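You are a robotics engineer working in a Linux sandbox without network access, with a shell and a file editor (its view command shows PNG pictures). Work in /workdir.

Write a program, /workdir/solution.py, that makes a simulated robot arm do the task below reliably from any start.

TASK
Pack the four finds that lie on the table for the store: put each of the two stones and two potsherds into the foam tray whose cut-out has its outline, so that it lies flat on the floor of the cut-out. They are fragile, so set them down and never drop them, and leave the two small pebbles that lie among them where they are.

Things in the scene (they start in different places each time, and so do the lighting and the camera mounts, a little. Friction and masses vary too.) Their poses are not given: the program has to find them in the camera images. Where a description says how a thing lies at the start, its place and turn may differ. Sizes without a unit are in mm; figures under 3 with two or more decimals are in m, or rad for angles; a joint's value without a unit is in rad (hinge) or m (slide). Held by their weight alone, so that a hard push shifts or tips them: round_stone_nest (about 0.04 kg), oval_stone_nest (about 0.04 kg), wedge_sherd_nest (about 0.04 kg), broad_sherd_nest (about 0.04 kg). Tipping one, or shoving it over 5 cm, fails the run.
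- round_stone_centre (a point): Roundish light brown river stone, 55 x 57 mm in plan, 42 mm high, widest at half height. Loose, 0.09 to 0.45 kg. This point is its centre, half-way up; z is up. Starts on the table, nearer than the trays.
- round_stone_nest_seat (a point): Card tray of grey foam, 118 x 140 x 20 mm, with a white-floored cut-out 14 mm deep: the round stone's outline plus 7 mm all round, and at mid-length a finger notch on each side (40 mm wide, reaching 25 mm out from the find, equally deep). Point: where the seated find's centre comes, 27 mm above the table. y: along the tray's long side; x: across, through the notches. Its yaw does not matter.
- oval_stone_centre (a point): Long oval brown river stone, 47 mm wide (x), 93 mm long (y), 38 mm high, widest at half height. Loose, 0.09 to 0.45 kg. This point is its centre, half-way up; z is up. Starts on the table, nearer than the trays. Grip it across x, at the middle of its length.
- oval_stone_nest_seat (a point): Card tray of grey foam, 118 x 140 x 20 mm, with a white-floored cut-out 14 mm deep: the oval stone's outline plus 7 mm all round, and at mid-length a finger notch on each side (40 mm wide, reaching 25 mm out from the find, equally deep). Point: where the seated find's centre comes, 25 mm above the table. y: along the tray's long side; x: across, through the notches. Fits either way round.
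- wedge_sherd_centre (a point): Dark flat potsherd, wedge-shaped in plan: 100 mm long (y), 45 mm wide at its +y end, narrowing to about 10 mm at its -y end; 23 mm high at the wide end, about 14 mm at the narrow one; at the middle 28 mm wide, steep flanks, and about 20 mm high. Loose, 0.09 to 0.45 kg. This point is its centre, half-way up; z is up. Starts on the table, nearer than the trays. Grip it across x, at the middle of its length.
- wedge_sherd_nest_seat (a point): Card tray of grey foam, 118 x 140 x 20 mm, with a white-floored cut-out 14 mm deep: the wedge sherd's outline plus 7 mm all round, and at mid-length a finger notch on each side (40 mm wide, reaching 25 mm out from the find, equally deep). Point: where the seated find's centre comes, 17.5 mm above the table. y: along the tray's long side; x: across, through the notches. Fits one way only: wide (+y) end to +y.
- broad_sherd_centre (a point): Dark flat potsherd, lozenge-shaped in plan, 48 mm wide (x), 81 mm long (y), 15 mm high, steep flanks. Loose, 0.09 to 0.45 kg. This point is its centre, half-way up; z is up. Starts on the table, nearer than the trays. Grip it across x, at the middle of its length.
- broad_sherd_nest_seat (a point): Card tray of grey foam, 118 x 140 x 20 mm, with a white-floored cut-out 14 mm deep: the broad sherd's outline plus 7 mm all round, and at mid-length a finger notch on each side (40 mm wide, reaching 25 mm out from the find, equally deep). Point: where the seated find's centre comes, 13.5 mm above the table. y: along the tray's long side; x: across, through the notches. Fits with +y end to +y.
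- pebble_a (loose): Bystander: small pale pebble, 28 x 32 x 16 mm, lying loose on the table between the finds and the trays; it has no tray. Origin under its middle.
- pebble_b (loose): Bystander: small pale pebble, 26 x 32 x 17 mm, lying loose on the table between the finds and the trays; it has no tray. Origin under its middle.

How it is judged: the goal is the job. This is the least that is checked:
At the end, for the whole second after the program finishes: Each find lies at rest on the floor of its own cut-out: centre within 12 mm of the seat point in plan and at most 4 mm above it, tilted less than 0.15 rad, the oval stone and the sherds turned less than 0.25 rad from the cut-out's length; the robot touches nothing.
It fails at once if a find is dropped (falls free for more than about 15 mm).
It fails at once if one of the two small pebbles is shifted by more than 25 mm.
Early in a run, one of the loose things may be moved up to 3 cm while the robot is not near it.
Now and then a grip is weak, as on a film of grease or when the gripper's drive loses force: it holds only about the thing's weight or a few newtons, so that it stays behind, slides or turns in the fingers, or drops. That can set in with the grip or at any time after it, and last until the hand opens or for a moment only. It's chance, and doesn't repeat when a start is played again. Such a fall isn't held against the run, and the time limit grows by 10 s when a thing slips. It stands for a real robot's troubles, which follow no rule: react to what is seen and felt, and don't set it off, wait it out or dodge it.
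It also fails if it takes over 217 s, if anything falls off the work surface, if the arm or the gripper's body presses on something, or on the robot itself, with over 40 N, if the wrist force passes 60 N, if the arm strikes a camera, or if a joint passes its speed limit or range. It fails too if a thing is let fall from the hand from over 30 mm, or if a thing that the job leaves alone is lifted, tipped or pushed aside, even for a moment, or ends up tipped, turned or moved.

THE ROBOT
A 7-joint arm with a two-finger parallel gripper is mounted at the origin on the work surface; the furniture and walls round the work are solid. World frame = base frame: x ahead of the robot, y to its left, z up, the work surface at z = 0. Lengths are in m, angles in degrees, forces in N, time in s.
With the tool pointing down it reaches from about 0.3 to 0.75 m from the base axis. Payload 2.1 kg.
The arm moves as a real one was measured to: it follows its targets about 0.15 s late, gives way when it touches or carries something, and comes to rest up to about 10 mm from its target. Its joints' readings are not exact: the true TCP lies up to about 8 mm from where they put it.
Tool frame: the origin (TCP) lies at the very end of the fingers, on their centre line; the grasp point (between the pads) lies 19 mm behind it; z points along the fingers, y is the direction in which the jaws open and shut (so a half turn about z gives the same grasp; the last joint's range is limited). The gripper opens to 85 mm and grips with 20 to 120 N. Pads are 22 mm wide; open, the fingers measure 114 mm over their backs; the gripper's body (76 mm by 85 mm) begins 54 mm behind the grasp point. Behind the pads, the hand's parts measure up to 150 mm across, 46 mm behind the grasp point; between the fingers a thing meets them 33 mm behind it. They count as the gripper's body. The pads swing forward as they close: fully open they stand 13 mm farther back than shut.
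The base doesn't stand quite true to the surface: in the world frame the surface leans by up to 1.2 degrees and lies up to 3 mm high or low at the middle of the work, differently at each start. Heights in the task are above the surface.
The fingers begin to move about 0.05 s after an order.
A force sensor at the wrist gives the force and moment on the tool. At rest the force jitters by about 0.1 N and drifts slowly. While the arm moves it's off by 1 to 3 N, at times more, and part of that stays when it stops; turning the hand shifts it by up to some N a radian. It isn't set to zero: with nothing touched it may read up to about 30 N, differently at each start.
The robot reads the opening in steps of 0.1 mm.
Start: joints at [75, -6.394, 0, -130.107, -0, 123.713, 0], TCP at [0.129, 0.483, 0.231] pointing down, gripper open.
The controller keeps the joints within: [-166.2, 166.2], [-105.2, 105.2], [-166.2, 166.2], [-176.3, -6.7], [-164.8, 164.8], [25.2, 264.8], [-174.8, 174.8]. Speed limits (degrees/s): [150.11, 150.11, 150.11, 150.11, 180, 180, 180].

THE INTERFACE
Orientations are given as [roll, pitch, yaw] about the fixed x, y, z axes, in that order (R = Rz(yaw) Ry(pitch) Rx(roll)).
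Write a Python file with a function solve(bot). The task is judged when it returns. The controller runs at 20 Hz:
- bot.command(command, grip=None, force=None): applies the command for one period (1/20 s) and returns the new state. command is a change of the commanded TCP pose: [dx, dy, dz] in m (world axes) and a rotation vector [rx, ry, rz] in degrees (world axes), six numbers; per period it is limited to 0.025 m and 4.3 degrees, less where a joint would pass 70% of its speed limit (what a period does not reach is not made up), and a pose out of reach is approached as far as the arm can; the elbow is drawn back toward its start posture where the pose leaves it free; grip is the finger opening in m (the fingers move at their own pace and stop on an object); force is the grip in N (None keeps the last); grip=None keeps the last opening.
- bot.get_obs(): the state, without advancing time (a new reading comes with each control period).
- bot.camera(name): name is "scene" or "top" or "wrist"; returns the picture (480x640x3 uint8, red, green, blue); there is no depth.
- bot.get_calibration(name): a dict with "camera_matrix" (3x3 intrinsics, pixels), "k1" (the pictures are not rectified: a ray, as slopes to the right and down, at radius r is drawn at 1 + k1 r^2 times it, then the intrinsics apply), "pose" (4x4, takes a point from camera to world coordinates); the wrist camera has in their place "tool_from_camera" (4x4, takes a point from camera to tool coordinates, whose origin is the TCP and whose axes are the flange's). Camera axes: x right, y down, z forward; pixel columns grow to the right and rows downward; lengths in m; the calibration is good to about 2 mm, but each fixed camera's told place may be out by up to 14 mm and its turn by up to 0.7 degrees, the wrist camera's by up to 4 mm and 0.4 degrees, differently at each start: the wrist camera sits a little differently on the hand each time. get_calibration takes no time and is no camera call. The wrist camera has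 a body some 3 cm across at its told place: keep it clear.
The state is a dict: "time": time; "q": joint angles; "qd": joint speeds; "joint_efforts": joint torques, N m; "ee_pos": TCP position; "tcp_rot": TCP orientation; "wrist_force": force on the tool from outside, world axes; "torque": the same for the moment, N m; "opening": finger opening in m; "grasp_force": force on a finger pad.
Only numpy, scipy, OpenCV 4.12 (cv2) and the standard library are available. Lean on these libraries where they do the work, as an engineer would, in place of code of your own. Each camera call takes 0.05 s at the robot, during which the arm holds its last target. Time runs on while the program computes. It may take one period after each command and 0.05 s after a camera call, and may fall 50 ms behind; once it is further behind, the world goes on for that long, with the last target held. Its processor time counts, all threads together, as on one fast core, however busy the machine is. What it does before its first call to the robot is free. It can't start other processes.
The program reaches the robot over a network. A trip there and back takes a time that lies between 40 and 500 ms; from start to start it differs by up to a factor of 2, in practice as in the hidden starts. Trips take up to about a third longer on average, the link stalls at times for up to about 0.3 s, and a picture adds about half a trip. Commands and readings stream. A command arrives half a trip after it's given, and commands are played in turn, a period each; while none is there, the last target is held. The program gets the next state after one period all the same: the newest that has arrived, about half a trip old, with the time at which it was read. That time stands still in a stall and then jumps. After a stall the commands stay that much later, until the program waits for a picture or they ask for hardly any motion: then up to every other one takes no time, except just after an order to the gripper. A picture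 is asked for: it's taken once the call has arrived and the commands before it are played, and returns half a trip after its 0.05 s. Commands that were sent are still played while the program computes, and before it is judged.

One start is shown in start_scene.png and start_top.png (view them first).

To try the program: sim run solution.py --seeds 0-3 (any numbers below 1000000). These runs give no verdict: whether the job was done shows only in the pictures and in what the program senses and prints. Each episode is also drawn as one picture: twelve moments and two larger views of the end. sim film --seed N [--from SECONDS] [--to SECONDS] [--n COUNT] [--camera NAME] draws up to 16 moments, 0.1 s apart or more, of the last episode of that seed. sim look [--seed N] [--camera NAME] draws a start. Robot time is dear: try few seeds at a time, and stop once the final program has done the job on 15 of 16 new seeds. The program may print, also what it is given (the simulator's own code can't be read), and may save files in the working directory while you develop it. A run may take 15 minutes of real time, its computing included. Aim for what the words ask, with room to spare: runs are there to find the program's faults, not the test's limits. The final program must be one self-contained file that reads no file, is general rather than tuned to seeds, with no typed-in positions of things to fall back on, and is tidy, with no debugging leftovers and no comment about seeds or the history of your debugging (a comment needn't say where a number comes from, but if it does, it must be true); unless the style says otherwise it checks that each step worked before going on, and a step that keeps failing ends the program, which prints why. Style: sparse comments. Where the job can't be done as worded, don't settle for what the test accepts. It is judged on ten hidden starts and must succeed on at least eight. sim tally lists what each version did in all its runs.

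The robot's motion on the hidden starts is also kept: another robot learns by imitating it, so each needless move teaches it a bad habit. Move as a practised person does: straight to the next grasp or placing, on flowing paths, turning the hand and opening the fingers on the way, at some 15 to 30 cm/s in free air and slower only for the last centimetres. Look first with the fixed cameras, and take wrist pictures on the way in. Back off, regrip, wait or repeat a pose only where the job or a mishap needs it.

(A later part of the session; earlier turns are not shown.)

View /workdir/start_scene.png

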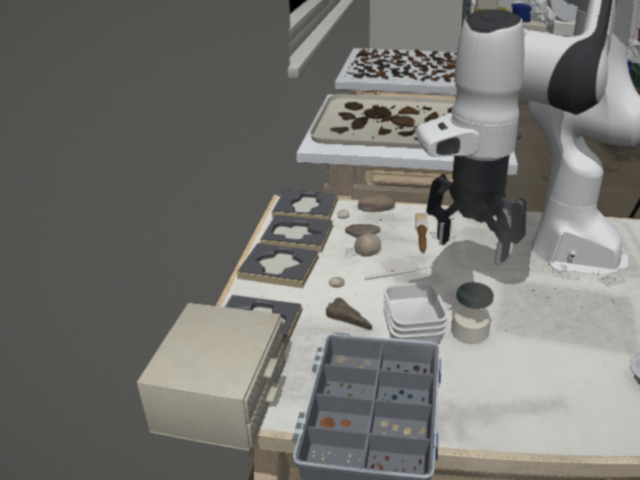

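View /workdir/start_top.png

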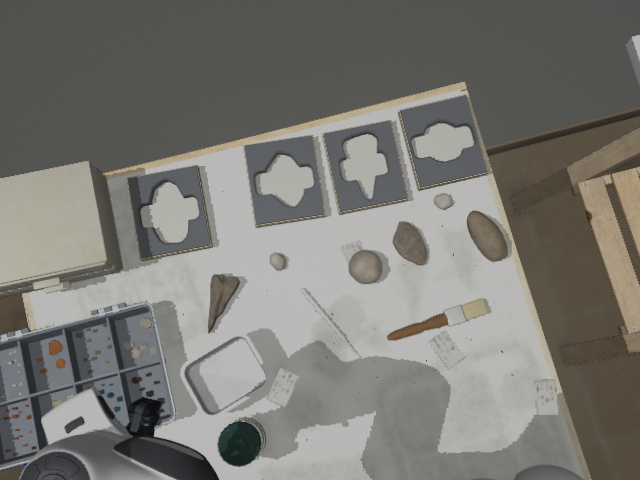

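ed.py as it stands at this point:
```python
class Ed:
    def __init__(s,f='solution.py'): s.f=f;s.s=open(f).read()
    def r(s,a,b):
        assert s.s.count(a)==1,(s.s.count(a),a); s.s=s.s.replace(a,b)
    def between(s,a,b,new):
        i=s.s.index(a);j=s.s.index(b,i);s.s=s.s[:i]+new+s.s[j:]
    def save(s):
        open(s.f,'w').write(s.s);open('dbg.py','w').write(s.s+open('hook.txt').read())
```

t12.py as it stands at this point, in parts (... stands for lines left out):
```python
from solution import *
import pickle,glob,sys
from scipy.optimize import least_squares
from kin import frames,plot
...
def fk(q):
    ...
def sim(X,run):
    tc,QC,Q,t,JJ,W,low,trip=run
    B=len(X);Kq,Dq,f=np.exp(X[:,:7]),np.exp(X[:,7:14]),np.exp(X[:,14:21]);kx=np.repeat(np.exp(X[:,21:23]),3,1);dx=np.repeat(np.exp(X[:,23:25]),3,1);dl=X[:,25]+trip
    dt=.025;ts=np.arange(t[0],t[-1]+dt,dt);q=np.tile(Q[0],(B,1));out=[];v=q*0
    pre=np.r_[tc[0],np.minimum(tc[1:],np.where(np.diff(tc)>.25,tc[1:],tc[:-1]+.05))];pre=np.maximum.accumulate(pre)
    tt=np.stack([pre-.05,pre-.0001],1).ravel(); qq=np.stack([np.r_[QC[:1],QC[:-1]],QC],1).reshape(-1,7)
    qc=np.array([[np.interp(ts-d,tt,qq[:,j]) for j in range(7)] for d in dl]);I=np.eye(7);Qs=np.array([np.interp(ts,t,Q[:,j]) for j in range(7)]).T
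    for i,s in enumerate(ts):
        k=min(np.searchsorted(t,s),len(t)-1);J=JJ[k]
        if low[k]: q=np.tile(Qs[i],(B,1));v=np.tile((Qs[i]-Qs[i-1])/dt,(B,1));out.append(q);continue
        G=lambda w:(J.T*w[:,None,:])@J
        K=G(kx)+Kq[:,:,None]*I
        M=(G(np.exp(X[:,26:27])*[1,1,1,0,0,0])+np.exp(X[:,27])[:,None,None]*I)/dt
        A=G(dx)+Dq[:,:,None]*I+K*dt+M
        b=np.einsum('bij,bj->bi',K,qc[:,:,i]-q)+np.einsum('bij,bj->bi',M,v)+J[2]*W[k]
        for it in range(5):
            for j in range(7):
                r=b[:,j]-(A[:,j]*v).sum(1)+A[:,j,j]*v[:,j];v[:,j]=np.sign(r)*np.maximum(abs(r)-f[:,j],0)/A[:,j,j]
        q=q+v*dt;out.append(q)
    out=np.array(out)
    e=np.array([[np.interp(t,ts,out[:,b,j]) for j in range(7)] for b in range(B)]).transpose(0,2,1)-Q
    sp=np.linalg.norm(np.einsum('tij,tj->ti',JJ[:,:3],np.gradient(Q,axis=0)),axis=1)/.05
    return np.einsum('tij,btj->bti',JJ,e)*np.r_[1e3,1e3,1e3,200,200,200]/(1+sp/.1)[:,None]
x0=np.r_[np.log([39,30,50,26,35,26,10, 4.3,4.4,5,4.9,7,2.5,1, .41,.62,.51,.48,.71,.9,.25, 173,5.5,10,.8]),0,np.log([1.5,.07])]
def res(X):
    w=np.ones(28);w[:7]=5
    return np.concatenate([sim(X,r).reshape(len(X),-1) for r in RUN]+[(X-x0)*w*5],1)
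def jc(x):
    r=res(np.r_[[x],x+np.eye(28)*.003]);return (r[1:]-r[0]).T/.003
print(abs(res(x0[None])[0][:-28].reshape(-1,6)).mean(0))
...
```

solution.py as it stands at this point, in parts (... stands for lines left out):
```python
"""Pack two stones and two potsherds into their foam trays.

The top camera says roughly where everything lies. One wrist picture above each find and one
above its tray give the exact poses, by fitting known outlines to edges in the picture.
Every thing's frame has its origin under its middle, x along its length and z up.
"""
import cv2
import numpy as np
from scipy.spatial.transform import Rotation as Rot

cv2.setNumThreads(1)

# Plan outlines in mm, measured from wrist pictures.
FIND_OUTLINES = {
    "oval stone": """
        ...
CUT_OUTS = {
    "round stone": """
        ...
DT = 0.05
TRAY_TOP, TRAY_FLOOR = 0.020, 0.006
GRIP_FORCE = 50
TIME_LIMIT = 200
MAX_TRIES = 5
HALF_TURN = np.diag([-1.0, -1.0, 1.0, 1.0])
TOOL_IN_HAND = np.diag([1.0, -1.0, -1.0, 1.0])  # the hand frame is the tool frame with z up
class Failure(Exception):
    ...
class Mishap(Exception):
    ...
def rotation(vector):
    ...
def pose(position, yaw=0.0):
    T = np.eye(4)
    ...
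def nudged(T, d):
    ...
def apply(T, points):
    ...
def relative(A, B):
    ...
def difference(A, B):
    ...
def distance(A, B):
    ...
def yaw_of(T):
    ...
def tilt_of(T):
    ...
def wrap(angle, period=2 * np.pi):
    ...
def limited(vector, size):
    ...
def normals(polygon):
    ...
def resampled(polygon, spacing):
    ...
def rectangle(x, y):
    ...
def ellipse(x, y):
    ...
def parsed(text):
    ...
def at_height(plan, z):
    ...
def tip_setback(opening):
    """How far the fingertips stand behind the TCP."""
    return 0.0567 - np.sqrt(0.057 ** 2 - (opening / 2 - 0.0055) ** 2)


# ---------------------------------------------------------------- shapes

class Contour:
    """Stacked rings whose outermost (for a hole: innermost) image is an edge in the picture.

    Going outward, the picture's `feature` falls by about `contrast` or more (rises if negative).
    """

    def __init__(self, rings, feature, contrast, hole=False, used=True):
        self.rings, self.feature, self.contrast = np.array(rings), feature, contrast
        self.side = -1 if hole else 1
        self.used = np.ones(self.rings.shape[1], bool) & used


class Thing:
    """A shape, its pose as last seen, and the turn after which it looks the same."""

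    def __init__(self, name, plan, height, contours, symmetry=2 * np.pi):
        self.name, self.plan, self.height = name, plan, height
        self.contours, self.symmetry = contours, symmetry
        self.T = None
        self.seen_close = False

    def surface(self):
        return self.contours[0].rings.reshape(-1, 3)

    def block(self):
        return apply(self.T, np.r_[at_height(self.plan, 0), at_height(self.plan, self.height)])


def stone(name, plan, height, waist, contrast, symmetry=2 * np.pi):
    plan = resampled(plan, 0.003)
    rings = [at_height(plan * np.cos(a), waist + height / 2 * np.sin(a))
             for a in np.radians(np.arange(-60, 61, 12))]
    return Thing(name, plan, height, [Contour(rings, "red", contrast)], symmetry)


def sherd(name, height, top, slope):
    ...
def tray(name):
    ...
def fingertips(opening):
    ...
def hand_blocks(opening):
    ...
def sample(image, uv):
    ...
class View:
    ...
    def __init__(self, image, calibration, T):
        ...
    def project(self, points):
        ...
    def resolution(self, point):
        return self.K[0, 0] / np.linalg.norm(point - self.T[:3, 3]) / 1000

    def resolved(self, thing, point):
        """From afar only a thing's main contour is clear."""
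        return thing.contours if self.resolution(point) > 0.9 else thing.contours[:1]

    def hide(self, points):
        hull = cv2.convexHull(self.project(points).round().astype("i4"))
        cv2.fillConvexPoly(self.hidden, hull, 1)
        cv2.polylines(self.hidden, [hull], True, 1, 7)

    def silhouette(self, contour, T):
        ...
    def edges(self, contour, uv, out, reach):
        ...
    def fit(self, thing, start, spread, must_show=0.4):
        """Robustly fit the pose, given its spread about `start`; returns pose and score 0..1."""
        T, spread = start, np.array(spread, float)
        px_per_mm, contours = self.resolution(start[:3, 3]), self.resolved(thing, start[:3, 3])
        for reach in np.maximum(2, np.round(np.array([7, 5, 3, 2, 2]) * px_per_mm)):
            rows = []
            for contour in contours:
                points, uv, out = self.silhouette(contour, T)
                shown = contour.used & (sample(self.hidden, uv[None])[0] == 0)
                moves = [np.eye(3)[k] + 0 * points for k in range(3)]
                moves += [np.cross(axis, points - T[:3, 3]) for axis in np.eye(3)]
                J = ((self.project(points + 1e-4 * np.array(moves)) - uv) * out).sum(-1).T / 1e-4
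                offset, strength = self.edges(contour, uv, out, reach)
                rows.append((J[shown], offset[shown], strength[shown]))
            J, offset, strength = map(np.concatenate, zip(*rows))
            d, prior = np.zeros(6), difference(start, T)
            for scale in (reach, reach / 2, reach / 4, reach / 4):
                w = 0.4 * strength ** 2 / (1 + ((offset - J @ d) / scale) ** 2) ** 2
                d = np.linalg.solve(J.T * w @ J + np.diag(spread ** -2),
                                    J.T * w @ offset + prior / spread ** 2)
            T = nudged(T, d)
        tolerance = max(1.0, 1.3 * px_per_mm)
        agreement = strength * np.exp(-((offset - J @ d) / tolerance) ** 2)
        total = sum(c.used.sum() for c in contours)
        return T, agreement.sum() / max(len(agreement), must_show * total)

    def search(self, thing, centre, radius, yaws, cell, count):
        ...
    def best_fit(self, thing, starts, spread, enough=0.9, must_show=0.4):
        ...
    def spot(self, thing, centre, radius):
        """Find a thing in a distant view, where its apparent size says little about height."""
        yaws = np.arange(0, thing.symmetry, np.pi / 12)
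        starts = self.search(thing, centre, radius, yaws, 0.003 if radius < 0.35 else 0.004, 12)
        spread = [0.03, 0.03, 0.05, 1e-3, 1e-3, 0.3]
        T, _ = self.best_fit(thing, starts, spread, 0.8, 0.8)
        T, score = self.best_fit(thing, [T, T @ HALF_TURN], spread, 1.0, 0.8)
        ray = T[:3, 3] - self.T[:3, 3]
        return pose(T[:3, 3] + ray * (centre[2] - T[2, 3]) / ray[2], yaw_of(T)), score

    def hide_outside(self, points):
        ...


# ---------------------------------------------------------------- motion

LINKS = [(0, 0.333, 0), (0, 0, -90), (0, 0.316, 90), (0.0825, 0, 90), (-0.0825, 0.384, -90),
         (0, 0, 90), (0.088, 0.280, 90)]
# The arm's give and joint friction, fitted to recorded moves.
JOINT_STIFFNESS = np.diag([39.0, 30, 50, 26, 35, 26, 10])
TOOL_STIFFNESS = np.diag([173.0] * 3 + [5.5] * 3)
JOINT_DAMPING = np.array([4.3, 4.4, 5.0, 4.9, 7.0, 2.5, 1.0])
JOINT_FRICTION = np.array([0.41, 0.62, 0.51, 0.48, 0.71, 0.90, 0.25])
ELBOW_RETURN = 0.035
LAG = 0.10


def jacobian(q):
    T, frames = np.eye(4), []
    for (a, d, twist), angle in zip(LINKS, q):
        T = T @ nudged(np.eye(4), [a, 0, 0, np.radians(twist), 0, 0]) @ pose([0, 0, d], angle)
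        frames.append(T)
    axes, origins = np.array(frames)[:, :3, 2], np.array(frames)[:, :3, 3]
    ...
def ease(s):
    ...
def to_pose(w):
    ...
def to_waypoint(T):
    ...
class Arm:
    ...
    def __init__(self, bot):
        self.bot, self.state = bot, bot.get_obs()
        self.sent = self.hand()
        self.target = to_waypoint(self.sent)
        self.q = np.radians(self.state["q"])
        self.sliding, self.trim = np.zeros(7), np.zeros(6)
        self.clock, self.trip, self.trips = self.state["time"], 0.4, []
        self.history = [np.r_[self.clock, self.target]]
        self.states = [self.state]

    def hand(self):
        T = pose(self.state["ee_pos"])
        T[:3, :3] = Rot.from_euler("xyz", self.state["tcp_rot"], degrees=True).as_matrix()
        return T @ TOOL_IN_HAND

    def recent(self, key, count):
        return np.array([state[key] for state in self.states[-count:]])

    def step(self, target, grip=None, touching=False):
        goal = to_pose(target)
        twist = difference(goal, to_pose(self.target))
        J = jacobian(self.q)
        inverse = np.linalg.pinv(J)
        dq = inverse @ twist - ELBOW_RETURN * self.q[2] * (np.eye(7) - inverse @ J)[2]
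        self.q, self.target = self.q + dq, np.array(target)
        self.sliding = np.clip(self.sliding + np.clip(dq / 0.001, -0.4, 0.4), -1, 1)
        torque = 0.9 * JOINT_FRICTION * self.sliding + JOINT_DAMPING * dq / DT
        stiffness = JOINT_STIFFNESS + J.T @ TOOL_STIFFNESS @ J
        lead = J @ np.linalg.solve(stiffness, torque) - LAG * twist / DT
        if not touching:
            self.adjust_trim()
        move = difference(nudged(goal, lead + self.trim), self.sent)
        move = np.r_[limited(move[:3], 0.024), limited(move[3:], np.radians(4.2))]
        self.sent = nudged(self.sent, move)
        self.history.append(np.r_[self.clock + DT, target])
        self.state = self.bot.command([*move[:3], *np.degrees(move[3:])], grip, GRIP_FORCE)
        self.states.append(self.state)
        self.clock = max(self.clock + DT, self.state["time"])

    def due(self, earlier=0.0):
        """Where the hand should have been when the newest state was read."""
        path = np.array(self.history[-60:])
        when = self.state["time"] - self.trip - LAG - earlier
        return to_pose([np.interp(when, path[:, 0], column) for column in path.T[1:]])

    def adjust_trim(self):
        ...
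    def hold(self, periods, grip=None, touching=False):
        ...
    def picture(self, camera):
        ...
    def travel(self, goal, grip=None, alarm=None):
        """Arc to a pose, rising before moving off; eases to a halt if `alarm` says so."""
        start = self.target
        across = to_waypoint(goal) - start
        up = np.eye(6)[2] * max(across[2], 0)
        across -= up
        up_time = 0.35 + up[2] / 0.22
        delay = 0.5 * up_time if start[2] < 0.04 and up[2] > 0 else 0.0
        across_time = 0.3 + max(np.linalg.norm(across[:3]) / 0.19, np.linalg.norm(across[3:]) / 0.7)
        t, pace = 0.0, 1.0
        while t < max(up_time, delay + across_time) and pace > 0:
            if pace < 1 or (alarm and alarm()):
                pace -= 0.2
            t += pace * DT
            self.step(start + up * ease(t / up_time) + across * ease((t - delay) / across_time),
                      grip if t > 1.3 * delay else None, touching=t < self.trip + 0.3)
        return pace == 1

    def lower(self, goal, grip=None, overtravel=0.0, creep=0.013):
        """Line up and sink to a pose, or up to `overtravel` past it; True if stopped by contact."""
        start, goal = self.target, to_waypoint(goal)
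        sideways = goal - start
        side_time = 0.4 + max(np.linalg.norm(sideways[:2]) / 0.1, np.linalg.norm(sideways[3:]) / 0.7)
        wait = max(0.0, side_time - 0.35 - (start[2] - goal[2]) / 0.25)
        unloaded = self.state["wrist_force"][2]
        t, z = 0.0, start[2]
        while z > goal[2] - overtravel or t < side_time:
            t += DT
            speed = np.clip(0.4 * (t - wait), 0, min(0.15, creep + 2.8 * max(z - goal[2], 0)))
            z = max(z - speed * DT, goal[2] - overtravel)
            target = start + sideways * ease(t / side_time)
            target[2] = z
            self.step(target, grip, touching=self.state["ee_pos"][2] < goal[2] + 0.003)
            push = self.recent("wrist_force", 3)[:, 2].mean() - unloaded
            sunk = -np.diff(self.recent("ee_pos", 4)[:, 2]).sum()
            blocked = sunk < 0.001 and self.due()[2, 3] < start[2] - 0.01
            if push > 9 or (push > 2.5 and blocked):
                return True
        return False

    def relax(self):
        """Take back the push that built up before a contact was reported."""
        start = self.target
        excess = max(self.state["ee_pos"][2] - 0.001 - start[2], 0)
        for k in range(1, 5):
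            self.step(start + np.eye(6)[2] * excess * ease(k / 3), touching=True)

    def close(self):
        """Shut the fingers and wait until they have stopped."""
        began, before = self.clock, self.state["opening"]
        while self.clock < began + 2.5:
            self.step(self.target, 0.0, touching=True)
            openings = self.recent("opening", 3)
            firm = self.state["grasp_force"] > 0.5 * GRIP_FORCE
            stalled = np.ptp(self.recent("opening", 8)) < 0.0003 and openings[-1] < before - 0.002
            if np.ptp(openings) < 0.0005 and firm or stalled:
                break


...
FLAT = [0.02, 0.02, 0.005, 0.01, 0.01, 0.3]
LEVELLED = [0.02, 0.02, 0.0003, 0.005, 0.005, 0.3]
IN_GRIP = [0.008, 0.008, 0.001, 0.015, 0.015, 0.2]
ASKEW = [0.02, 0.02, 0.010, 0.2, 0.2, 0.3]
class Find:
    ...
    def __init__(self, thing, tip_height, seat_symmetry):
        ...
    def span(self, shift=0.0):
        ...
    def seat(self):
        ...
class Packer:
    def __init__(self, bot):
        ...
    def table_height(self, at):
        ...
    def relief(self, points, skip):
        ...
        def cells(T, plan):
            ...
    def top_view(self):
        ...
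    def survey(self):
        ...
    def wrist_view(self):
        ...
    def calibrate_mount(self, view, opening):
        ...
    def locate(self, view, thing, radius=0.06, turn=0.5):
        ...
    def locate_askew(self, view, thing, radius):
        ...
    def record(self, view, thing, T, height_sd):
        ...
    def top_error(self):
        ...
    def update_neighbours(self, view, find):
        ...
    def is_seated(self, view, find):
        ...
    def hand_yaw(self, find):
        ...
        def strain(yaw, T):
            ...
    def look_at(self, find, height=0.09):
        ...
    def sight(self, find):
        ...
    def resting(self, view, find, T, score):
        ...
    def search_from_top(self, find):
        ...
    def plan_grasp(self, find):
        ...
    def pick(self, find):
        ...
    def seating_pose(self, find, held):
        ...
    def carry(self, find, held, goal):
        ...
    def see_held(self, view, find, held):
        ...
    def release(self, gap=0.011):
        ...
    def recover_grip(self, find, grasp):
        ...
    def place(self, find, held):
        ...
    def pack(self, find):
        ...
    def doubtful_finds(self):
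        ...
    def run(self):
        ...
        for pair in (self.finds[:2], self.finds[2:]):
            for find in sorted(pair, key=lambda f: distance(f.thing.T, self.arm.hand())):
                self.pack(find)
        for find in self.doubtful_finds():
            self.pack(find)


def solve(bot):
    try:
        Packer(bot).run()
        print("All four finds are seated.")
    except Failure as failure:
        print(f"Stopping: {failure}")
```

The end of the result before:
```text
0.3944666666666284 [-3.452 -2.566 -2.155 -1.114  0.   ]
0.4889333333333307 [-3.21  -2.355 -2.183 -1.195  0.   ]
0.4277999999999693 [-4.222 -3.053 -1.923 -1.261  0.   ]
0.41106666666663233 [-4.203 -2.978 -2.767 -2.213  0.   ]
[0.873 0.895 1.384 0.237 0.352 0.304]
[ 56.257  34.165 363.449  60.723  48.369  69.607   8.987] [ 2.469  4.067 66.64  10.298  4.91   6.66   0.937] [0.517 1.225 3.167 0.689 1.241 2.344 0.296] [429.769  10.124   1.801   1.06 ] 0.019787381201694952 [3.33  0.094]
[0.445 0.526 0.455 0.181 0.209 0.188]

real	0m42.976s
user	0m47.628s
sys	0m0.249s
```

```bash
cd /workdir; sed -i 's/w\[:7\]=5/w[:7]=60/; s/173,5.5,10,.8/400,12,30,2/; s/.41,.62,.51,.48,.71,.9,.25,/.6,1,.7,.7,1,1.3,.3,/; s/max_nfev=12,loss=.soft_l1./max_nfev=14/' t12.py; time python3 t12.py; python3 - <<'E'
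exec(open('/workdir/t12.py').read().split('def sim')[0].replace("'d/r_","'/workdir/d/r_"))
for r in RUN: print(np.degrees(r[1][:-10]-r[2][10:])[::60,2])
E
```

```text
0.3944666666666284 [-3.452 -2.566 -2.155 -1.114  0.   ]
0.4889333333333307 [-3.21  -2.355 -2.183 -1.195  0.   ]
0.4277999999999693 [-4.222 -3.053 -1.923 -1.261  0.   ]
0.41106666666663233 [-4.203 -2.978 -2.767 -2.213  0.   ]
[0.782 0.912 1.003 0.243 0.294 0.364]
[39.012 29.962 50.061 26.144 35.017 26.223 10.   ] [ 1.44   4.047 20.789  5.281  3.392  2.659  1.174] [0.408 1.011 0.749 0.29  0.924 1.046 0.299] [403.882   8.458   6.622   0.86 ] 0.019306237791712113 [2.928 0.11 ]
[0.552 0.6   0.522 0.201 0.258 0.247]
0.3944666666666284 [-3.452 -2.566 -2.155 -1.114  0.   ]
0.4889333333333307 [-3.21  -2.355 -2.183 -1.195  0.   ]
0.4277999999999693 [-4.222 -3.053 -1.923 -1.261  0.   ]
0.41106666666663233 [-4.203 -2.978 -2.767 -2.213  0.   ]
[ 0.011  0.098 -2.036 -3.586 -1.587 -0.702  1.088  0.399  0.088  0.345 -0.669]
[-0.001  1.507 -1.005 -1.001 -0.59  -0.545  0.146  0.744  0.175  1.466 -0.245]
[ 0.004 -0.017 -0.898  0.019  2.028 -0.597 -0.537  0.368  0.755  0.121 -1.062  0.037]
[ 0.009  0.4   -1.315 -2.146 -1.026  0.269 -2.328 -3.979 -2.955 -2.23  -1.095]

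real	1m11.923s
user	1m17.250s
sys	0m0.561s
```

```bash
cd /workdir; python3 - <<'E'
from ed import *
e=Ed()
e.r("import cv2\n","import copy\n\nimport cv2\n")
e.between("JOINT_STIFFNESS =","ELBOW_RETURN",'''JOINT_STIFFNESS = np.diag([56.0, 34, 363, 61, 48, 70, 9])
TOOL_STIFFNESS = np.diag([430.0] * 3 + [10.0] * 3)
JOINT_DAMPING = np.array([2.5, 4.1, 67, 10.3, 4.9, 6.7, 0.9])
JOINT_FRICTION = np.array([0.52, 1.22, 3.17, 0.69, 1.24, 2.34, 0.30])
''')
e.r("LAG = 0.10\n","LAG = 0.10\nTYPICAL_WEIGHT = 2.6\n")
e.r("        self.sliding, self.trim = np.zeros(7), np.zeros(6)\n","        self.sliding, self.trim, self.load = np.zeros(7), np.zeros(6), 0.0\n")
e.r("torque = 0.9 * JOINT_FRICTION * self.sliding + JOINT_DAMPING * dq / DT","torque = 0.95 * JOINT_FRICTION * self.sliding + JOINT_DAMPING * dq / DT + J[2] * self.load")
e.r("- self.trip - LAG - earlier","- self.trip - LAG - DT - earlier")
e.r("up_time = 0.35 + up[2] / 0.22","up_time = 0.4 + up[2] / 0.21")
e.r("def lower(self, goal, grip=None, overtravel=0.0, creep=0.013):","def lower(self, goal, grip=None, overtravel=0.0, creep=0.013):")
e.r('''            if push > 9 or (push > 2.5 and blocked):
                return True
''','''            if push > 9 or (push > 2.5 and blocked):
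                return True
            if grip is None and self.empty():
                break
''')
e.r("    def recent(self",'''    def empty(self):
        return self.state["opening"] < 0.004

    def recent(self''')
e.between("    def close(self)","# ------",'''    def close(self, opening, width):
        """Shut the fingers gently on a thing and wait until they have stopped."""
        for gap in np.arange(opening, width - 0.006, -0.003)[1:]:
            self.step(self.target, gap, touching=True)
        began = self.clock
        while self.clock < began + 2.0:
            self.step(self.target, 0.0, touching=True)
            openings = self.recent("opening", 8)
            firm = self.state["grasp_force"] > 0.5 * GRIP_FORCE and np.ptp(openings[-2:]) < 0.0005
            if firm or np.ptp(openings) < 0.0003 and openings[-1] < opening - 0.004:
                break


''')
# things
e.r('''    """A shape, its pose as last seen, and the turn after which it looks the same."""

    def __init__(self, name, plan, height, contours, symmetry=2 * np.pi):
        self.name, self.plan, self.height = name, plan, height
        self.contours, self.symmetry = contours, symmetry
''','''    """A shape and its pose as last seen. A round one's turn and tilt are not measured."""

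    def __init__(self, name, plan, height, contours, is_round=False):
        self.name, self.plan, self.height = name, plan, height
        self.contours, self.is_round = contours, is_round
''')
e.r("    def surface(self):\n        return self.contours[0].rings.reshape(-1, 3)",'''    def yaws(self, turn=np.pi, step=0.125):
        about = 0.0 if self.T is None else yaw_of(self.T)
        return about + (np.zeros(1) if self.is_round else np.arange(-turn, turn + 0.001, step))

    def surface(self, T):
        return apply(T, self.contours[0].rings.reshape(-1, 3))''')
e.r("def stone(name, plan, height, waist, contrast, symmetry=2 * np.pi):","def stone(name, plan, height, waist, contrast, is_round=False):")
e.r('contrast)], symmetry)','contrast)], is_round)')
e.r("        T, spread = start, np.array(spread, float)\n","        T, spread = start, np.array(spread, float)\n        if thing.is_round:\n            spread[3:] = 1e-4\n")
e.r("max(1.0, 1.3 * px_per_mm)","max(1.0, 1.4 * px_per_mm) * (1.5 if thing.is_round else 1.0)")
e.r("yaws = np.arange(0, thing.symmetry, np.pi / 12)","yaws = thing.yaws(step=np.pi / 12)")
e.r("    def hide(self, points)",'''    def in_frame(self, T):
        view = copy.copy(self)
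        view.T = relative(T, self.T)
        return view

    def hide(self, points)''')
e.between("FLAT = [","def solve(bot)",'''# Spread of a pose about its guess: x, y, z in m, then turns about them in rad.
FLAT = [0.02, 0.02, 0.005, 0.01, 0.01, 0.3]
LEVELLED = [0.02, 0.02, 0.0003, 0.005, 0.005, 0.3]
FALLEN = [0.02, 0.02, 0.007, 0.04, 0.04, 0.3]
IN_GRIP = [0.008, 0.004, 0.001, 0.015, 0.015, 0.2]
SLID = [0.015, 0.004, 0.008, 0.03, 0.2, 0.2]


class Find(Thing):
    """A thing to pack, with its tray and how high above its base the fingertips go."""

    def __init__(self, shape, tip_height, is_stone):
        super().__init__(shape.name, shape.plan, shape.height, shape.contours, shape.is_round)
        self.tray, self.cut_out = tray(shape.name), parsed(CUT_OUTS[shape.name])
        self.tip_height, self.is_stone = tip_height, is_stone
        self.disturbed, self.lies_level = False, True

    def span(self, shift=0.0):
        """Centre and width of the part between the pads."""
        y = self.plan[abs(self.plan[:, 0] - shift) < 0.010, 1]
        return (y.max() + y.min()) / 2, np.ptp(y)

    def footprint(self, T):
        """The outline of the part that would catch on a cut-out's rim."""
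        inset = 0.004 if self.is_stone else 0.0
        return apply(T, at_height(self.plan - inset * normals(self.plan), 0))

    def seat(self):
        return self.tray.T @ pose([0, 0, TRAY_FLOOR])

    def is_seated(self, slack):
        lie = relative(self.seat(), self.T)
        room = min(cv2.pointPolygonTest(self.cut_out.astype("f4"), point, True)
                   for point in self.footprint(lie)[:, :2].tolist())
        turn = wrap(yaw_of(lie), np.pi if self.is_stone else 2 * np.pi)
        return room > -slack and np.hypot(*lie[:2, 3]) < 0.009 and (self.is_round or abs(turn) < 0.2)


class Packer:
    def __init__(self, bot):
        oval = parsed(FIND_OUTLINES["oval stone"])
        self.finds = [
            Find(stone("round stone", ellipse(0.028, 0.028), 0.042, 0.021, 0.035, True), 0.007, True),
            Find(stone("oval stone", oval, 0.038, 0.021, 0.05), 0.006, True),
            Find(sherd("wedge sherd", 0.023, 0.019, 0.09), 0.004, False),
            Find(sherd("broad sherd", 0.015, 0.0135, 0.0), 0.003, False)]
        self.trays = [find.tray for find in self.finds]
        self.pebbles = [stone("pebble", ellipse(0.0145, 0.0145), 0.017, 0.008, 0.02, True)
                        for _ in range(2)]
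        self.things = self.finds + self.trays + self.pebbles
        self.top, self.wrist = bot.get_calibration("top"), bot.get_calibration("wrist")
        self.mount, self.mount_known = TOOL_IN_HAND @ self.wrist["tool_from_camera"], False
        self.table_points, self.top_errors = [], []
        self.arm = Arm(bot)

    # -------- what is where

    def table_height(self, T):
        """A plane through the heights seen so far, held near z = 0 while they are few."""
        rows = [np.r_[1, p[:2] - T[:2, 3], p[2]] / sd for p, sd in self.table_points]
        rows = np.array(rows + list(np.eye(3, 4) / [[0.007], [0.012], [0.012]]))
        return np.linalg.lstsq(rows[:, :3], rows[:, 3], rcond=None)[0][0]

    def on_table(self, T, height=0.0):
        return pose([*T[:2, 3], self.table_height(T) + height], yaw_of(T))

    def relief(self, points, others):
        """Height above the table of the trays and the other things at each of the points."""
        def cells(T, plan):
            return np.round(apply(T, at_height(plan, 0))[:, :2] * 1000 + 1000).astype("i4")

        grid = np.zeros((2000, 2000), "u1")
        for find in self.finds:
            cv2.fillPoly(grid, [cells(find.tray.T, find.tray.plan)], round(TRAY_TOP * 1000))
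            cv2.fillPoly(grid, [cells(find.tray.T, find.cut_out)], round(TRAY_FLOOR * 1000))
        for thing in others:
            top = max(thing.T[2, 3] - self.table_height(thing.T), 0) + thing.height
            plan = thing.plan + normals(thing.plan) * (0.005 if thing in self.pebbles else 0.002)
            cv2.fillPoly(grid, [cells(thing.T, plan)], round(top * 1000))
        u, v = np.moveaxis(np.round(points[..., :2] * 1000 + 1000).astype(int), -1, 0)
        return grid[v, u] / 1000

    def others(self, find):
        return [thing for thing in self.finds + self.pebbles if thing is not find]

    def top_view(self):
        view = View(self.arm.picture("top"), self.top, self.top["pose"])
        eye, axis = view.T[:3, 3], view.T[:3, 2]
        return view, eye - axis * eye[2] / axis[2]

    def survey(self):
        for _ in range(3):
            view, centre = self.top_view()
            missing = []
            for thing in self.finds + self.trays:
                thing.T, score = view.spot(thing, centre, 0.4)
                if score > (0.58 if thing in self.trays else 0.5):
                    view.hide(thing.block())
                else:
                    missing.append(thing.name)
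            if not missing:
                break
        else:
            raise Failure("the top camera does not show the " + ", ".join(missing))
        among = np.concatenate([thing.block() for thing in self.finds + self.trays])
        view.hide_outside(among)
        for pebble in self.pebbles:
            pebble.T, _ = view.spot(pebble, among.mean(0) * [1, 1, 0], 0.3)
            view.hide(pebble.block())

    def wrist_view(self):
        arm = self.arm
        arm.hold(2)
        image = arm.picture("wrist")
        if not self.mount_known and arm.state["opening"] > 0.04 and not arm.load:
            self.calibrate_mount(View(image, self.wrist, self.mount))
        view = View(image, self.wrist, arm.hand() @ self.mount)
        for block in hand_blocks(arm.state["opening"]):
            view.hide(apply(arm.hand(), block))
        return view

    def calibrate_mount(self, view):
        """Correct the wrist camera's place on the hand by where it sees the fingertips."""
        starts = [pose([x, y, 0]) for x in (0, -0.004, 0.004) for y in (0, -0.004, 0.004)]
        T, score = view.best_fit(fingertips(self.arm.state["opening"]), starts,
                                 [0.004] * 3 + [1e-4] * 3)
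        if score > 0.7 and np.linalg.norm(T[:3, 3]) < 0.01:
            self.mount, self.mount_known = relative(T, self.mount), True

    def locate(self, view, thing, radius=0.06, must_show=0.4):
        """Fit a thing lying flat on the table near where it was last seen."""
        starts = view.search(thing, self.on_table(thing.T)[:3, 3], radius, thing.yaws(0.5), 0.0025, 4)
        return view.best_fit(thing, starts, FLAT, 0.8, must_show)

    def locate_fallen(self, view, find):
        """Fit a find that may have landed any way round, on the table or on a tray."""
        starts = [T for z in (0.003, TRAY_TOP) for T in view.search(
            find, self.on_table(find.T, z)[:3, 3], 0.13, find.yaws(step=0.17), 0.003, 3)]
        T, _ = view.best_fit(find, starts, FALLEN, 0.9, 0.6)
        return view.best_fit(find, [T, T @ HALF_TURN], FALLEN, 1.0, 0.6)

    def settle(self, view, find):
        """Take a fallen find's height from what lies under it, which the picture shows poorly."""
        def fitted(height):
            ray = find.T[:3, 3] - view.T[:3, 3]
            level = self.on_table(find.T, height)
            level[:2, 3] += ray[:2] * (level[2, 3] - find.T[2, 3]) / ray[2]
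            return view.fit(find, level, LEVELLED)[0]

        for height in (0.0, TRAY_FLOOR, TRAY_TOP):
            T = fitted(height)
            under = self.relief(find.footprint(T), [])
            if np.mean(np.isclose(under, height)) > (0.95 if height < TRAY_TOP else 0.75):
                return T, True
        return fitted((under.min() + under.max()) / 2), False

    def record(self, view, thing, T, height_sd):
        """Keep a close measurement, and carry the top camera's error over to the other things."""
        self.table_points.append((T[:3, 3], height_sd))
        T, _ = view.fit(thing, self.on_table(T), LEVELLED)
        if not thing.seen_close:
            before = self.top_error()
            self.top_errors.append(before + (T - thing.T)[:2, 3])
            for other in self.things:
                if not other.seen_close:
                    other.T[:2, 3] += self.top_error() - before
        thing.T, thing.seen_close = T, True

    def top_error(self):
        return np.median(self.top_errors, 0) if self.top_errors else np.zeros(2)

    def refresh(self, view, things):
        """Update those of the things that lie on the table and show well enough."""
        for thing in things:
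            if thing.T[2, 3] < self.table_height(thing.T) + 0.005 or thing in self.trays:
                T, score = view.fit(thing, self.on_table(thing.T), LEVELLED, 0.5)
                if score < 0.7:
                    T, score = self.locate(view, thing, 0.04, 0.8 if thing in self.pebbles else 0.5)
                if score > (0.5 if thing in self.trays else 0.65):
                    thing.T, thing.seen_close = T, True
            if thing not in self.trays:
                view.hide(thing.surface(thing.T))

    # -------- picking

    def hand_yaw(self, find):
        """The grasp yaw that keeps the wrist nearest mid-range, both picking and placing."""
        def strain(T, turn):
            return abs(wrap(yaw_of(T) + turn - np.arctan2(T[1, 3], T[0, 3])))

        along = find.tray.T if find.is_round else find.T
        poses = [along] if find.is_stone else [along, find.tray.T]
        return yaw_of(along) + min((0, np.pi), key=lambda turn: max(strain(T, turn) for T in poses))

    def look_at(self, find, height):
        """Move above a find, opening the fingers to suit, and take a wrist picture."""
        above = self.on_table(pose(find.T[:3, 3], self.hand_yaw(find)), height)
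        self.arm.travel(above, find.span()[1] + 0.016 if self.mount_known else 0.085)
        return self.wrist_view()

    def sight(self, find):
        """Measure a find and its neighbours from close above."""
        view = self.look_at(find, 0.11 if find.disturbed else 0.09)
        T, score = (None, 0.0) if find.disturbed else self.locate(view, find)
        if score > 0.6:
            self.record(view, find, T, 0.003)
        else:
            find.disturbed = True
            view = self.track_down(view, find)
        view.hide(find.surface(find.T))
        self.refresh(view, [t for t in self.others(find) if distance(t.T, find.T) < 0.12])
        self.refresh(view, [t for t in self.trays if distance(t.T, find.T) < 0.1])
        if find.disturbed:
            view.hidden = self.bare_view(view)
            find.T, find.lies_level = self.settle(view, find)

    def track_down(self, view, find):
        """Get a close picture of a find that is not where or how it was."""
        for _ in range(4):
            T, score = self.locate_fallen(view, find)
            if score > 0.55:
                find.T, find.seen_close = T, True
                if distance(T, self.arm.hand()) < 0.045:
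                    return view
            else:
                self.search_from_top(find)
            view = self.look_at(find, 0.11)
        raise Failure(f"the {find.name} cannot be seen clearly")

    def search_from_top(self, thing):
        here = self.arm.target[:2]
        self.arm.travel(pose([*(0.32 * here / np.linalg.norm(here)), 0.22], self.arm.target[5]))
        view, centre = self.top_view()
        for other in self.others(thing):
            view.hide(other.surface(nudged(other.T, [*-self.top_error(), 0, 0, 0, 0])))
        T, score = view.spot(thing, centre, 0.4)
        if score < 0.45:
            raise Failure(f"the {thing.name} is lost from sight")
        thing.T = nudged(T, [*self.top_error(), 0, 0, 0, 0])

    def plan_grasp(self, find):
        """The hand pose and opening nearest the ideal that keep the fingers off other things."""
        yaw, tip = self.hand_yaw(find), find.tip_height if find.lies_level else 0.0
        turns = np.arange(-6, 7) * 0.25 if find.is_round else [0.0]
        shifts = [0.0] if find.is_round else [0.0, -0.004, 0.004, -0.008, 0.008]
        finger = np.mgrid[-0.013:0.0131:0.002, 0:0.0151:0.001].reshape(2, -1).T
        options, prints, costs = [], [], []
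        for turn, shift, gap in itertools.product(turns, shifts, (0.008, 0.006, 0.004)):
            middle, width = find.span(shift)
            hand = pose(apply(find.T, np.array([shift, middle, tip])), yaw + turn)
            side = finger + [0, width / 2 + gap]
            options.append((hand, width, width + 2 * gap))
            prints.append(apply(hand, at_height(np.r_[side, -side], 0)))
            costs.append(0.003 * abs(turn) + 0.4 * abs(shift) + 0.5 * (0.008 - gap))
        floors = self.table_height(find.T) + self.relief(np.array(prints), self.others(find)).max(1)
        raises = np.maximum(floors + 0.002 - find.T[2, 3] - tip, 0)
        best = np.argmin(raises + costs)
        hand, width, opening = options[best]
        hand[2, 3] += min(raises[best], 0.7 * find.height - tip) - tip_setback(width)
        return hand, width, opening

    def pick(self, find):
        """Grip the find; returns its pose in the hand."""
        arm = self.arm
        hand, width, opening = self.plan_grasp(find)
        if arm.lower(hand, opening):
            arm.relax()
            if arm.state["ee_pos"][2] > find.T[2, 3] + 0.7 * find.height:
                raise Mishap("a finger landed on something")
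        arm.close(opening, width)
        gripped, force = arm.state["opening"], arm.state["grasp_force"]
        if abs(gripped - width) > 0.014 or force < 0.3 * GRIP_FORCE:
            arm.hold(6, opening, touching=True)
            raise Mishap(f"the grip is poor ({gripped * 1000:.0f} mm, {force:.0f} N)")
        held = relative(arm.hand(), find.T)
        held[1, 3] = relative(hand, find.T)[1, 3]
        return held

    # -------- placing

    def seating_pose(self, find, held):
        """The hand pose that seats the find, leaning the hand only if the find hangs askew."""
        lean = tilt_of(held) * (np.linalg.norm(tilt_of(held)) > 0.1)
        centre = np.array([0, 0, find.height / 2])
        held = nudged(pose(apply(held, centre), 0 if find.is_round else yaw_of(held)), [0, 0, 0, *lean])
        hand = pose(centre) @ np.linalg.inv(held)
        bearing = np.arctan2(find.tray.T[1, 3], find.tray.T[0, 3])
        if find.is_stone and abs(wrap(yaw_of(find.seat() @ hand) - bearing)) > np.pi / 2:
            hand = HALF_TURN @ hand
        return find.seat() @ hand

    def carry(self, find, held, goal, clearance=0.022):
        """Carry the find to above a hand pose, as low as clears the way; False if it slips."""
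        arm = self.arm
        way = np.linspace(arm.target[:2], goal[:2, 3], 30)[:, None]
        sweep = np.mgrid[-0.07:0.071:0.01, -0.07:0.071:0.01].reshape(2, -1).T
        tallest = max(self.relief(way + sweep, self.others(find)).max(), TRAY_TOP)
        hang = max(-apply(held, at_height(find.plan, 0))[:, 2].min(), 0)
        above = goal.copy()
        above[2, 3] = self.table_height(goal) + tallest + hang + clearance
        width, arm.load = arm.state["opening"], TYPICAL_WEIGHT
        return arm.travel(above, alarm=lambda: abs(arm.state["opening"] - width) > 0.004)

    def see_held(self, view, find, held, unsure):
        """Measure the find's pose in the hand; None if it is not there or badly out of place."""
        if self.arm.empty():
            return None
        view = view.in_frame(self.arm.hand())
        starts = [pose([x, 0, 0], turn) @ held for x in (0, -0.01, 0.01) for turn in (0, -0.15, 0.15)]
        T, score = view.best_fit(find, starts, IN_GRIP, 0.85)
        if score < 0.75 or unsure:
            pitches = [0] if find.is_round else [0, -0.25, 0.25]
            starts = [nudged(pose([x, 0, z]), [0, 0, 0, 0, pitch, 0]) @ held
                      for pitch in pitches for x in (0, -0.012, 0.012) for z in (0, -0.008)]
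            slid, slid_score = view.best_fit(find, starts, SLID, 0.93)
            if slid_score > score + 0.08:
                T, score = slid, slid_score
        view.hide(find.surface(T))
        usable = np.linalg.norm(tilt_of(T)) < 0.3 and abs(T[0, 3]) < 0.014 and T[2, 3] > -0.02
        return T if score > 0.5 and usable else None

    def release(self, gap=0.012):
        self.arm.relax()
        self.arm.load = 0.0
        self.arm.hold(3, self.arm.state["opening"] + gap, touching=True)

    def abandon(self, find, held, grasp):
        """Set a badly held find back where it was taken from, or note where it fell."""
        arm = self.arm
        if not arm.empty():
            arm.hold(6)
        for _ in range(3):
            if arm.empty() or self.carry(find, held, grasp, clearance=0.045):
                break
        if not arm.empty():
            arm.hold(round(arm.trip / DT) + 4)
            arm.lower(nudged(grasp, [0, 0, 0.035, 0, 0, 0]), overtravel=0.045, creep=0.025)
        if arm.empty():
            last = [s for s in arm.states if s["opening"] > 0.5 * find.span()[1]][-1]
            find.T, arm.load = pose([*last["ee_pos"][:2], 0], yaw_of(find.T)), 0.0
        else:
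            self.release(0.018)

    def place(self, find, held):
        """Set the find down in its tray; True if it was felt to reach the cut-out's floor."""
        arm, grasp = self.arm, self.arm.hand()
        trouble, caught, radius = "it would not go into its cut-out", False, 0.06
        for _ in range(4):
            carried = self.carry(find, held, self.seating_pose(find, held), 0.4 * radius)
            view = self.wrist_view() if carried else None
            seen = self.see_held(view, find, held, caught or not find.lies_level) if carried else None
            if seen is None:
                trouble = "it slipped in the fingers"
                break
            held = seen
            T, score = self.locate(view, find.tray, radius)
            if score < 0.45:
                trouble, radius = "its tray is not to be seen", 0.15
                continue
            self.record(view, find.tray, T, 0.0015)
            goal, width = self.seating_pose(find, held), arm.state["opening"]
            if distance(goal, arm.hand()) > 0.04:
                continue
            touched = arm.lower(goal, overtravel=0.018)
            if arm.empty():
                trouble = "it slipped in the fingers"
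                break
            high = arm.state["ee_pos"][2] - goal[2, 3]
            if high > (0.016 if caught else 0.008):
                caught = True
                continue
            find.T = arm.hand() @ held
            steady = abs(arm.state["opening"] - width) < 0.002
            self.release()
            return touched and steady and abs(high) < 0.005 and find.lies_level
        self.abandon(find, held, grasp)
        raise Mishap(trouble)

    # -------- all together

    def pack(self, find):
        for tries in range(MAX_TRIES + 1):
            self.sight(find)
            if find.is_seated(slack=0.0):
                return
            if tries == MAX_TRIES or self.arm.clock > TIME_LIMIT:
                raise Failure(f"the {find.name} is still not seated after {tries} tries")
            find.disturbed = True
            try:
                if self.place(find, self.pick(find)):
                    return
            except Mishap as mishap:
                print(f"{find.name}: {mishap}; trying again")

    def doubtful_finds(self):
        """Rise clear of the trays and look over all four."""
        middle = np.mean([tray.T[:2, 3] for tray in self.trays], 0)
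        over = self.arm.target[:2] + 0.8 * (middle - self.arm.target[:2])
        self.arm.travel(pose([*over, 0.2], self.arm.target[5]))
        view, doubtful = self.wrist_view(), []
        for find in self.finds:
            T, score = view.fit(find, self.on_table(find.T, TRAY_FLOOR), LEVELLED)
            if score > 0.45:
                find.T = T
                view.hide(find.surface(T))
                self.refresh(view, [find.tray])
            if score <= 0.45 or not find.is_seated(slack=0.002):
                doubtful.append(find)
        return doubtful

    def run(self):
        self.survey()
        # The stones go first: they are the tallest obstacles, and forgive an unknown table height.
        for pair in (self.finds[:2], self.finds[2:]):
            for find in sorted(pair, key=lambda f: distance(f.T, self.arm.hand())):
                self.pack(find)
        for find in self.doubtful_finds():
            self.pack(find)


''')
e.r("import copy\n","import copy\nimport itertools\n")
e.r('''        view.hide(find.surface(find.T))
        self.refresh(view, [t for t in self.others(find) if distance(t.T, find.T) < 0.12])
        self.refresh(view, [t for t in self.trays if distance(t.T, find.T) < 0.1])
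        if find.disturbed:
            view.hidden = self.bare_view(view)
''','''        around = view.without(find.surface(find.T))
        self.refresh(around, [t for t in self.others(find) if distance(t.T, find.T) < 0.12])
        self.refresh(around, [t for t in self.trays if distance(t.T, find.T) < 0.1])
        if find.disturbed:
''')
e.r("    def hide(self, points)",'''    def without(self, points):
        view = copy.copy(self)
        view.hidden = self.hidden.copy()
        view.hide(points)
        return view

    def hide(self, points)''')
h=Ed('hook.txt')
h.r("lambda s,x:say('  grip'","lambda s,x,*a:say('  grip'")
h.r("'locate_askew',lambda s,x,*a:say('askew %.2f'%x[1],r(x[0][:3,3]),tilt_of(x[0]).round(2)))","'locate_fallen',lambda s,x,*a:say('fallen %.2f'%x[1],r(x[0][:3,3]),round(np.degrees(yaw_of(x[0])))))\n    wrapm(Packer,'settle',lambda s,x,*a:say('settle',r(x[0][:3,3]),x[1]))")
h.r("lambda s,x,v,f,h:","lambda s,x,v,f,h,u:")
h.between("    def sd(","    try:","""    def sd(s,x,slack):
        l=relative(s.seat(),s.T)
        if distance(s.T,s.tray.T)<.1:say('seated',s.name,x,r(l[:2,3]),'yaw %.1f'%np.degrees(yaw_of(l)))
    wrapm(Find,'is_seated',sd)
""")
open('hook.txt','w').write(h.s)
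e.save()
E
sim run dbg.py --seeds 26,2,40,41
```

```text
seed 26: ran (43.45 s, 0.81 s of it while the program computed)
  peaks (forces smoothed over 0.04 s; joint_speed as a share of its limit): {'wrist_N': 10.38, 'joint_speed': 0.4}
  printed:
    0.5 survey trip 0.40 [0.93, 0.95, 0.91, 0.97, 0.94, 0.96, 0.95, 0.98, 0.82, 0.79]
    4.1 mount True [-3.6  2.6  2. ]
    4.1 see round stone 0.87 z 3.9 3.3 off [21.6 -3.9]
    6.3   grip 53.2 53 [-0.2 -0.   1.4]
    8.7   held [0.84] (array([-0.6,  2.1,  0.3]), array([-0. , -0. , -8.6]))
    8.7 see round stone tray 0.91 z 3.1 3.1 off [-0.5  1.3]
    10.3   down True [-1.6 -1.3  1. ] [-0.1 -0.  -0.2]
    13.9 see oval stone 0.94 z 5.7 4.4 off [-23.9  -6.3]
    16.2   grip 43.8 52 [-1.  -1.3 -1.1]
    18.6   held [0.86] (array([-0.4,  1.6,  0.8]), array([-0.1, -0.4,  0.1]))
    18.6 see oval stone tray 0.92 z 5.4 5.0 off [ 4.3 -3.4]
    20.1   down True [-1.7 -2.   1. ] [-0.  -0.  -0.1]
    23.0 see wedge sherd 0.87 z 1.8 4.0 off [1.9 2.1]
    25.1   grip 29.0 48 [-0.2  0.9 -2.2]
    27.4   held [0.82] (array([ 0.5,  1.3, -0.1]), array([0.2, 0. , 0.7]))
    27.4 see wedge sherd tray 0.94 z 4.6 4.3 off [ 2.2 -3.8]
    29.1   down True [-1.8 -1.6  0.2] [0.1 0.1 0.1]
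    32.3 see broad sherd 0.96 z 1.2 2.2 off [-1.8  0.3]
    34.4   grip 44.6 51 [-1.3  0.3 -0.8]
    36.8   held [0.87] (array([-1.6,  1.5,  0.5]), array([-0. , -0.3, -0.9]))
    36.8 see broad sherd tray 0.94 z 2.7 2.5 off [2.4 2.3]
    38.8   down True [-0.  -1.5  0.7] [ 0.2  0.3 -0. ]
    41.8 seated round stone True [-0.2 -0.5] yaw -26.8
    41.8 seated oval stone True [-1.2 -3.6] yaw -3.3
    41.8 seated wedge sherd True [-0.7 -2.8] yaw -0.1
    41.8 seated broad sherd True [ 1.4 -2.3] yaw 1.7
    All four finds are seated.
    d/r_18905761.pkl
seed 2: ran (46.0 s, 1.36 s of it while the program computed)
  peaks (forces smoothed over 0.04 s; joint_speed as a share of its limit): {'wrist_N': 18.2, 'joint_speed': 0.35}
  printed:
    0.4 survey trip 0.40 [0.93, 0.89, 0.91, 0.97, 0.85, 0.82, 0.73, 0.75, 0.79, 0.69]
    4.7 mount True [-1.7  0.  -1. ]
    4.7 see oval stone 0.96 z 1.1 0.9 off [-4.5 -1.2]
    6.9   grip 43.8 51 [ 0.5 -0.7  0.7]
    9.8   held [0.88] (array([-1. ,  0.3,  0.2]), array([-0. , -0.2,  0.9]))
    9.8 see oval stone tray 0.87 z 6.0 5.3 off [-2.7  0.3]
    11.3   down True [ 0.2 -2.3  2.4] [0.1 0.1 0.2]
    15.1 see round stone 0.85 z -3.6 -0.8 off [ 2.9 -4.9]
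    17.1   grip 52.1 52 [ 0.1 -1.  -0.7]
    19.8   held [0.75] (array([ 3. , -0.1, -0.4]), array([0., 0., 0.]))
    19.8 see round stone tray 0.88 z 2.9 3.0 off [ 0.4 -0.3]
    21.2   down True [-1.1 -1.4  1.5] [ 0.3  0.2 -0.3]
    23.8 see wedge sherd 0.87 z -0.5 2.5 off [12.8 25. ]
    25.8   grip 32.2 48 [ 0.4  0.5 -1. ]
    28.6   held [0.89] (array([-2.2,  0.3, -0.2]), array([ 0.2, -0. , -0.6]))
    28.6 see wedge sherd tray 0.92 z 0.6 0.8 off [-1.6  1.4]
    30.3   down True [-1.2 -1.   0.4] [-0.1 -0.   0.2]
    33.2 see broad sherd 0.94 z -4.8 -3.3 off [ 0.8 -2.7]
    35.3   grip 44.8 53 [-0.3  1.4  0.3]
    37.5   held [0.95] (array([1.2, 0.3, 0. ]), array([-0. , -0.1, -0.6]))
    37.5 see broad sherd tray 0.87 z -0.5 -0.8 off [ 0.3 -3. ]
    39.0   down True [-1.8 -2.9  0.5] [-0.4 -0.  -0.2]
    41.9 seated round stone True [-1.3 -2. ] yaw 164.8
    41.9 seated oval stone False [  6.6 -10.6] yaw 3.2
    41.9 seated wedge sherd True [-0.7  1.9] yaw 1.6
    41.9 seated broad sherd True [-2.3 -1.8] yaw 0.1
    44.4 fallen 0.82 [514.6 451.9  12.9] 18
    44.4 settle [514.2 452.1  10.8] True
    44.4 seated oval stone True [ 1.1 -3.2] yaw -0.3
    All four finds are seated.
    d/r_18903935.pkl
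seed 40: ran (49.31 s, 1.95 s of it while the program computed)
  peaks (forces smoothed over 0.04 s; joint_speed as a share of its limit): {'wrist_N': 25.04, 'joint_speed': 0.38}
  printed:
    0.4 survey trip 0.40 [0.82, 0.94, 0.86, 0.94, 0.88, 0.96, 0.92, 0.94, 0.89, 0.71]
    3.8 mount True [1.  3.4 1.2]
    3.8 see round stone 0.76 z 1.4 1.2 off [26.9 19.3]
    6.0   grip 51.3 52 [ 0.4 -0.9  0.9]
    9.3   held [0.67, 0.75] (array([-1.5, -2.1, -0.1]), array([ 0.,  0., -0.]))
    9.3 see round stone tray 0.88 z 2.5 2.4 off [ 3.6 -8.6]
    11.0   down True [-0.9  0.2 -1.1] [-0.1  0.1  0. ]
    13.8 see oval stone 0.95 z 4.3 2.6 off [ 1.3 -4.4]
    16.0   grip 43.9 53 [ 3.  -5.2 -1.5]
    19.2   held [0.94] (array([0.1, 0.6, 0.8]), array([-0. , -0.2,  0.1]))
    19.2 see oval stone tray 0.89 z 1.7 1.7 off [-0.1  8.1]
    20.6   down True [-0.7 -1.   0.4] [-0.   0.   0.2]
    23.9 see broad sherd 0.93 z 0.7 2.0 off [ 1.2 -2. ]
    26.0   grip 44.4 53 [ 0.8 -6.   2. ]
    28.2   held [0.92] (array([-2.3,  0.8,  0.1]), array([-0.1, -0.1, -4.3]))
    28.2 see broad sherd tray 0.91 z 2.6 2.3 off [ 20.4 -11.4]
    30.1   down True [-1.  -1.  -1.7] [-0.1 -0.  -0.1]
    33.5 see wedge sherd 0.91 z 0.8 2.0 off [ 1.3 -6.7]
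    35.5   grip 30.1 48 [-0.9 -5.9  1.5]
    38.0   held [0.9] (array([ 1.5, -0.1, -0. ]), array([0.1, 0. , 0.1]))
    38.0 see wedge sherd tray 0.90 z 2.4 2.4 off [ 2.  -2.8]
    39.9   down True [-0.1 -1.2 -2.3] [0. 0. 0.]
    42.2 seated round stone True [1.1 2.9] yaw 166.3
    42.2 seated broad sherd True [-2.4 -2.2] yaw -0.2
    44.7 fallen 0.88 [479.5 487.2  10. ] 12
    44.7 settle [479.9 487.4   7.9] True
    44.7 seated oval stone True [ 0.5 -3. ] yaw -1.2
    47.5 fallen 0.89 [579.9 175.6   6. ] 12
    47.5 settle [579.  175.4   8.3] True
    47.5 seated wedge sherd True [-1.3 -4. ] yaw 0.5
    All four finds are seated.
    d/r_18930151.pkl
seed 41: ran (44.0 s, 1.76 s of it while the program computed)
  peaks (forces smoothed over 0.04 s; joint_speed as a share of its limit): {'wrist_N': 21.53, 'joint_speed': 0.39}
  printed:
    0.4 survey trip 0.40 [0.85, 0.86, 0.82, 0.96, 0.95, 0.95, 0.94, 0.91, 0.94, 0.8]
    4.3 mount True [ 3.7  0.7 -4.7]
    4.3 see oval stone 0.91 z 3.7 3.1 off [18.6 -1.4]
    6.6   grip 43.8 51 [ 0.6 -0.5  0.2]
    9.2   held [0.87] (array([-0.7,  0.4, -0. ]), array([-0. , -0.2,  1.1]))
    9.2 see oval stone tray 0.78 z 5.3 5.0 off [25.8 -1.9]
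    10.9   down True [-0.7 -1.7  3.4] [ 0.2  0.  -0.4]
    13.7 see round stone 0.86 z 5.7 4.9 off [-10.7  -6.2]
    15.8   grip 51.1 51 [ 1.  -1.4 -1.9]
    19.0   held [0.71, 0.77] (array([-1.6,  0.6,  0.1]), array([-0. , -0. ,  8.6]))
    19.0 see round stone tray 0.89 z 0.4 1.1 off [-0.6  0.5]
    20.6   down True [-0.7 -0.7 -0. ] [0.1 0.2 0.1]
    23.6 see broad sherd 0.95 z -0.1 3.0 off [-1.6 -0.3]
    26.0   grip 44.6 53 [ 2.8 -4.4  0.7]
    28.8   held [0.89] (array([-1.6,  0.5, -0.5]), array([-0.2,  0.1, -3.6]))
    28.8 see broad sherd tray 0.92 z 7.2 6.6 off [-0.5 -2.7]
    30.4   down True [-1.5  0.1  1.5] [-0.1  0.1 -0.1]
    33.0 see wedge sherd 0.89 z 4.6 6.0 off [0.1 1.7]
    35.0   grip 30.1 48 [ 3.3 -4.   0.9]
    38.2   held [0.89] (array([ 0.8,  0.5, -0. ]), array([ 0.1, -0. , -1. ]))
    38.2 see wedge sherd tray 0.92 z 1.8 2.5 off [ 1.6 -1.8]
    40.0   down True [-0.6 -0.3 -0.5] [-0.1 -0.  -0.2]
    42.4 seated round stone True [ 1.9 -2.8] yaw 177.7
    42.4 seated oval stone True [-1.2  1.3] yaw -2.2
    42.4 seated wedge sherd True [ 1.1 -2.5] yaw -0.4
    42.4 seated broad sherd True [0.5 0.9] yaw -2.0
    All four finds are seated.
    d/r_18900505.pkl
seed 2 drawn, picture: /workdir/pics/film_12_2.png
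seed 26 drawn, picture: /workdir/pics/film_12_26.png
seed 40 drawn, picture: /workdir/pics/film_12_40.png
seed 41 drawn, picture: /workdir/pics/film_12_41.png
4 run
```

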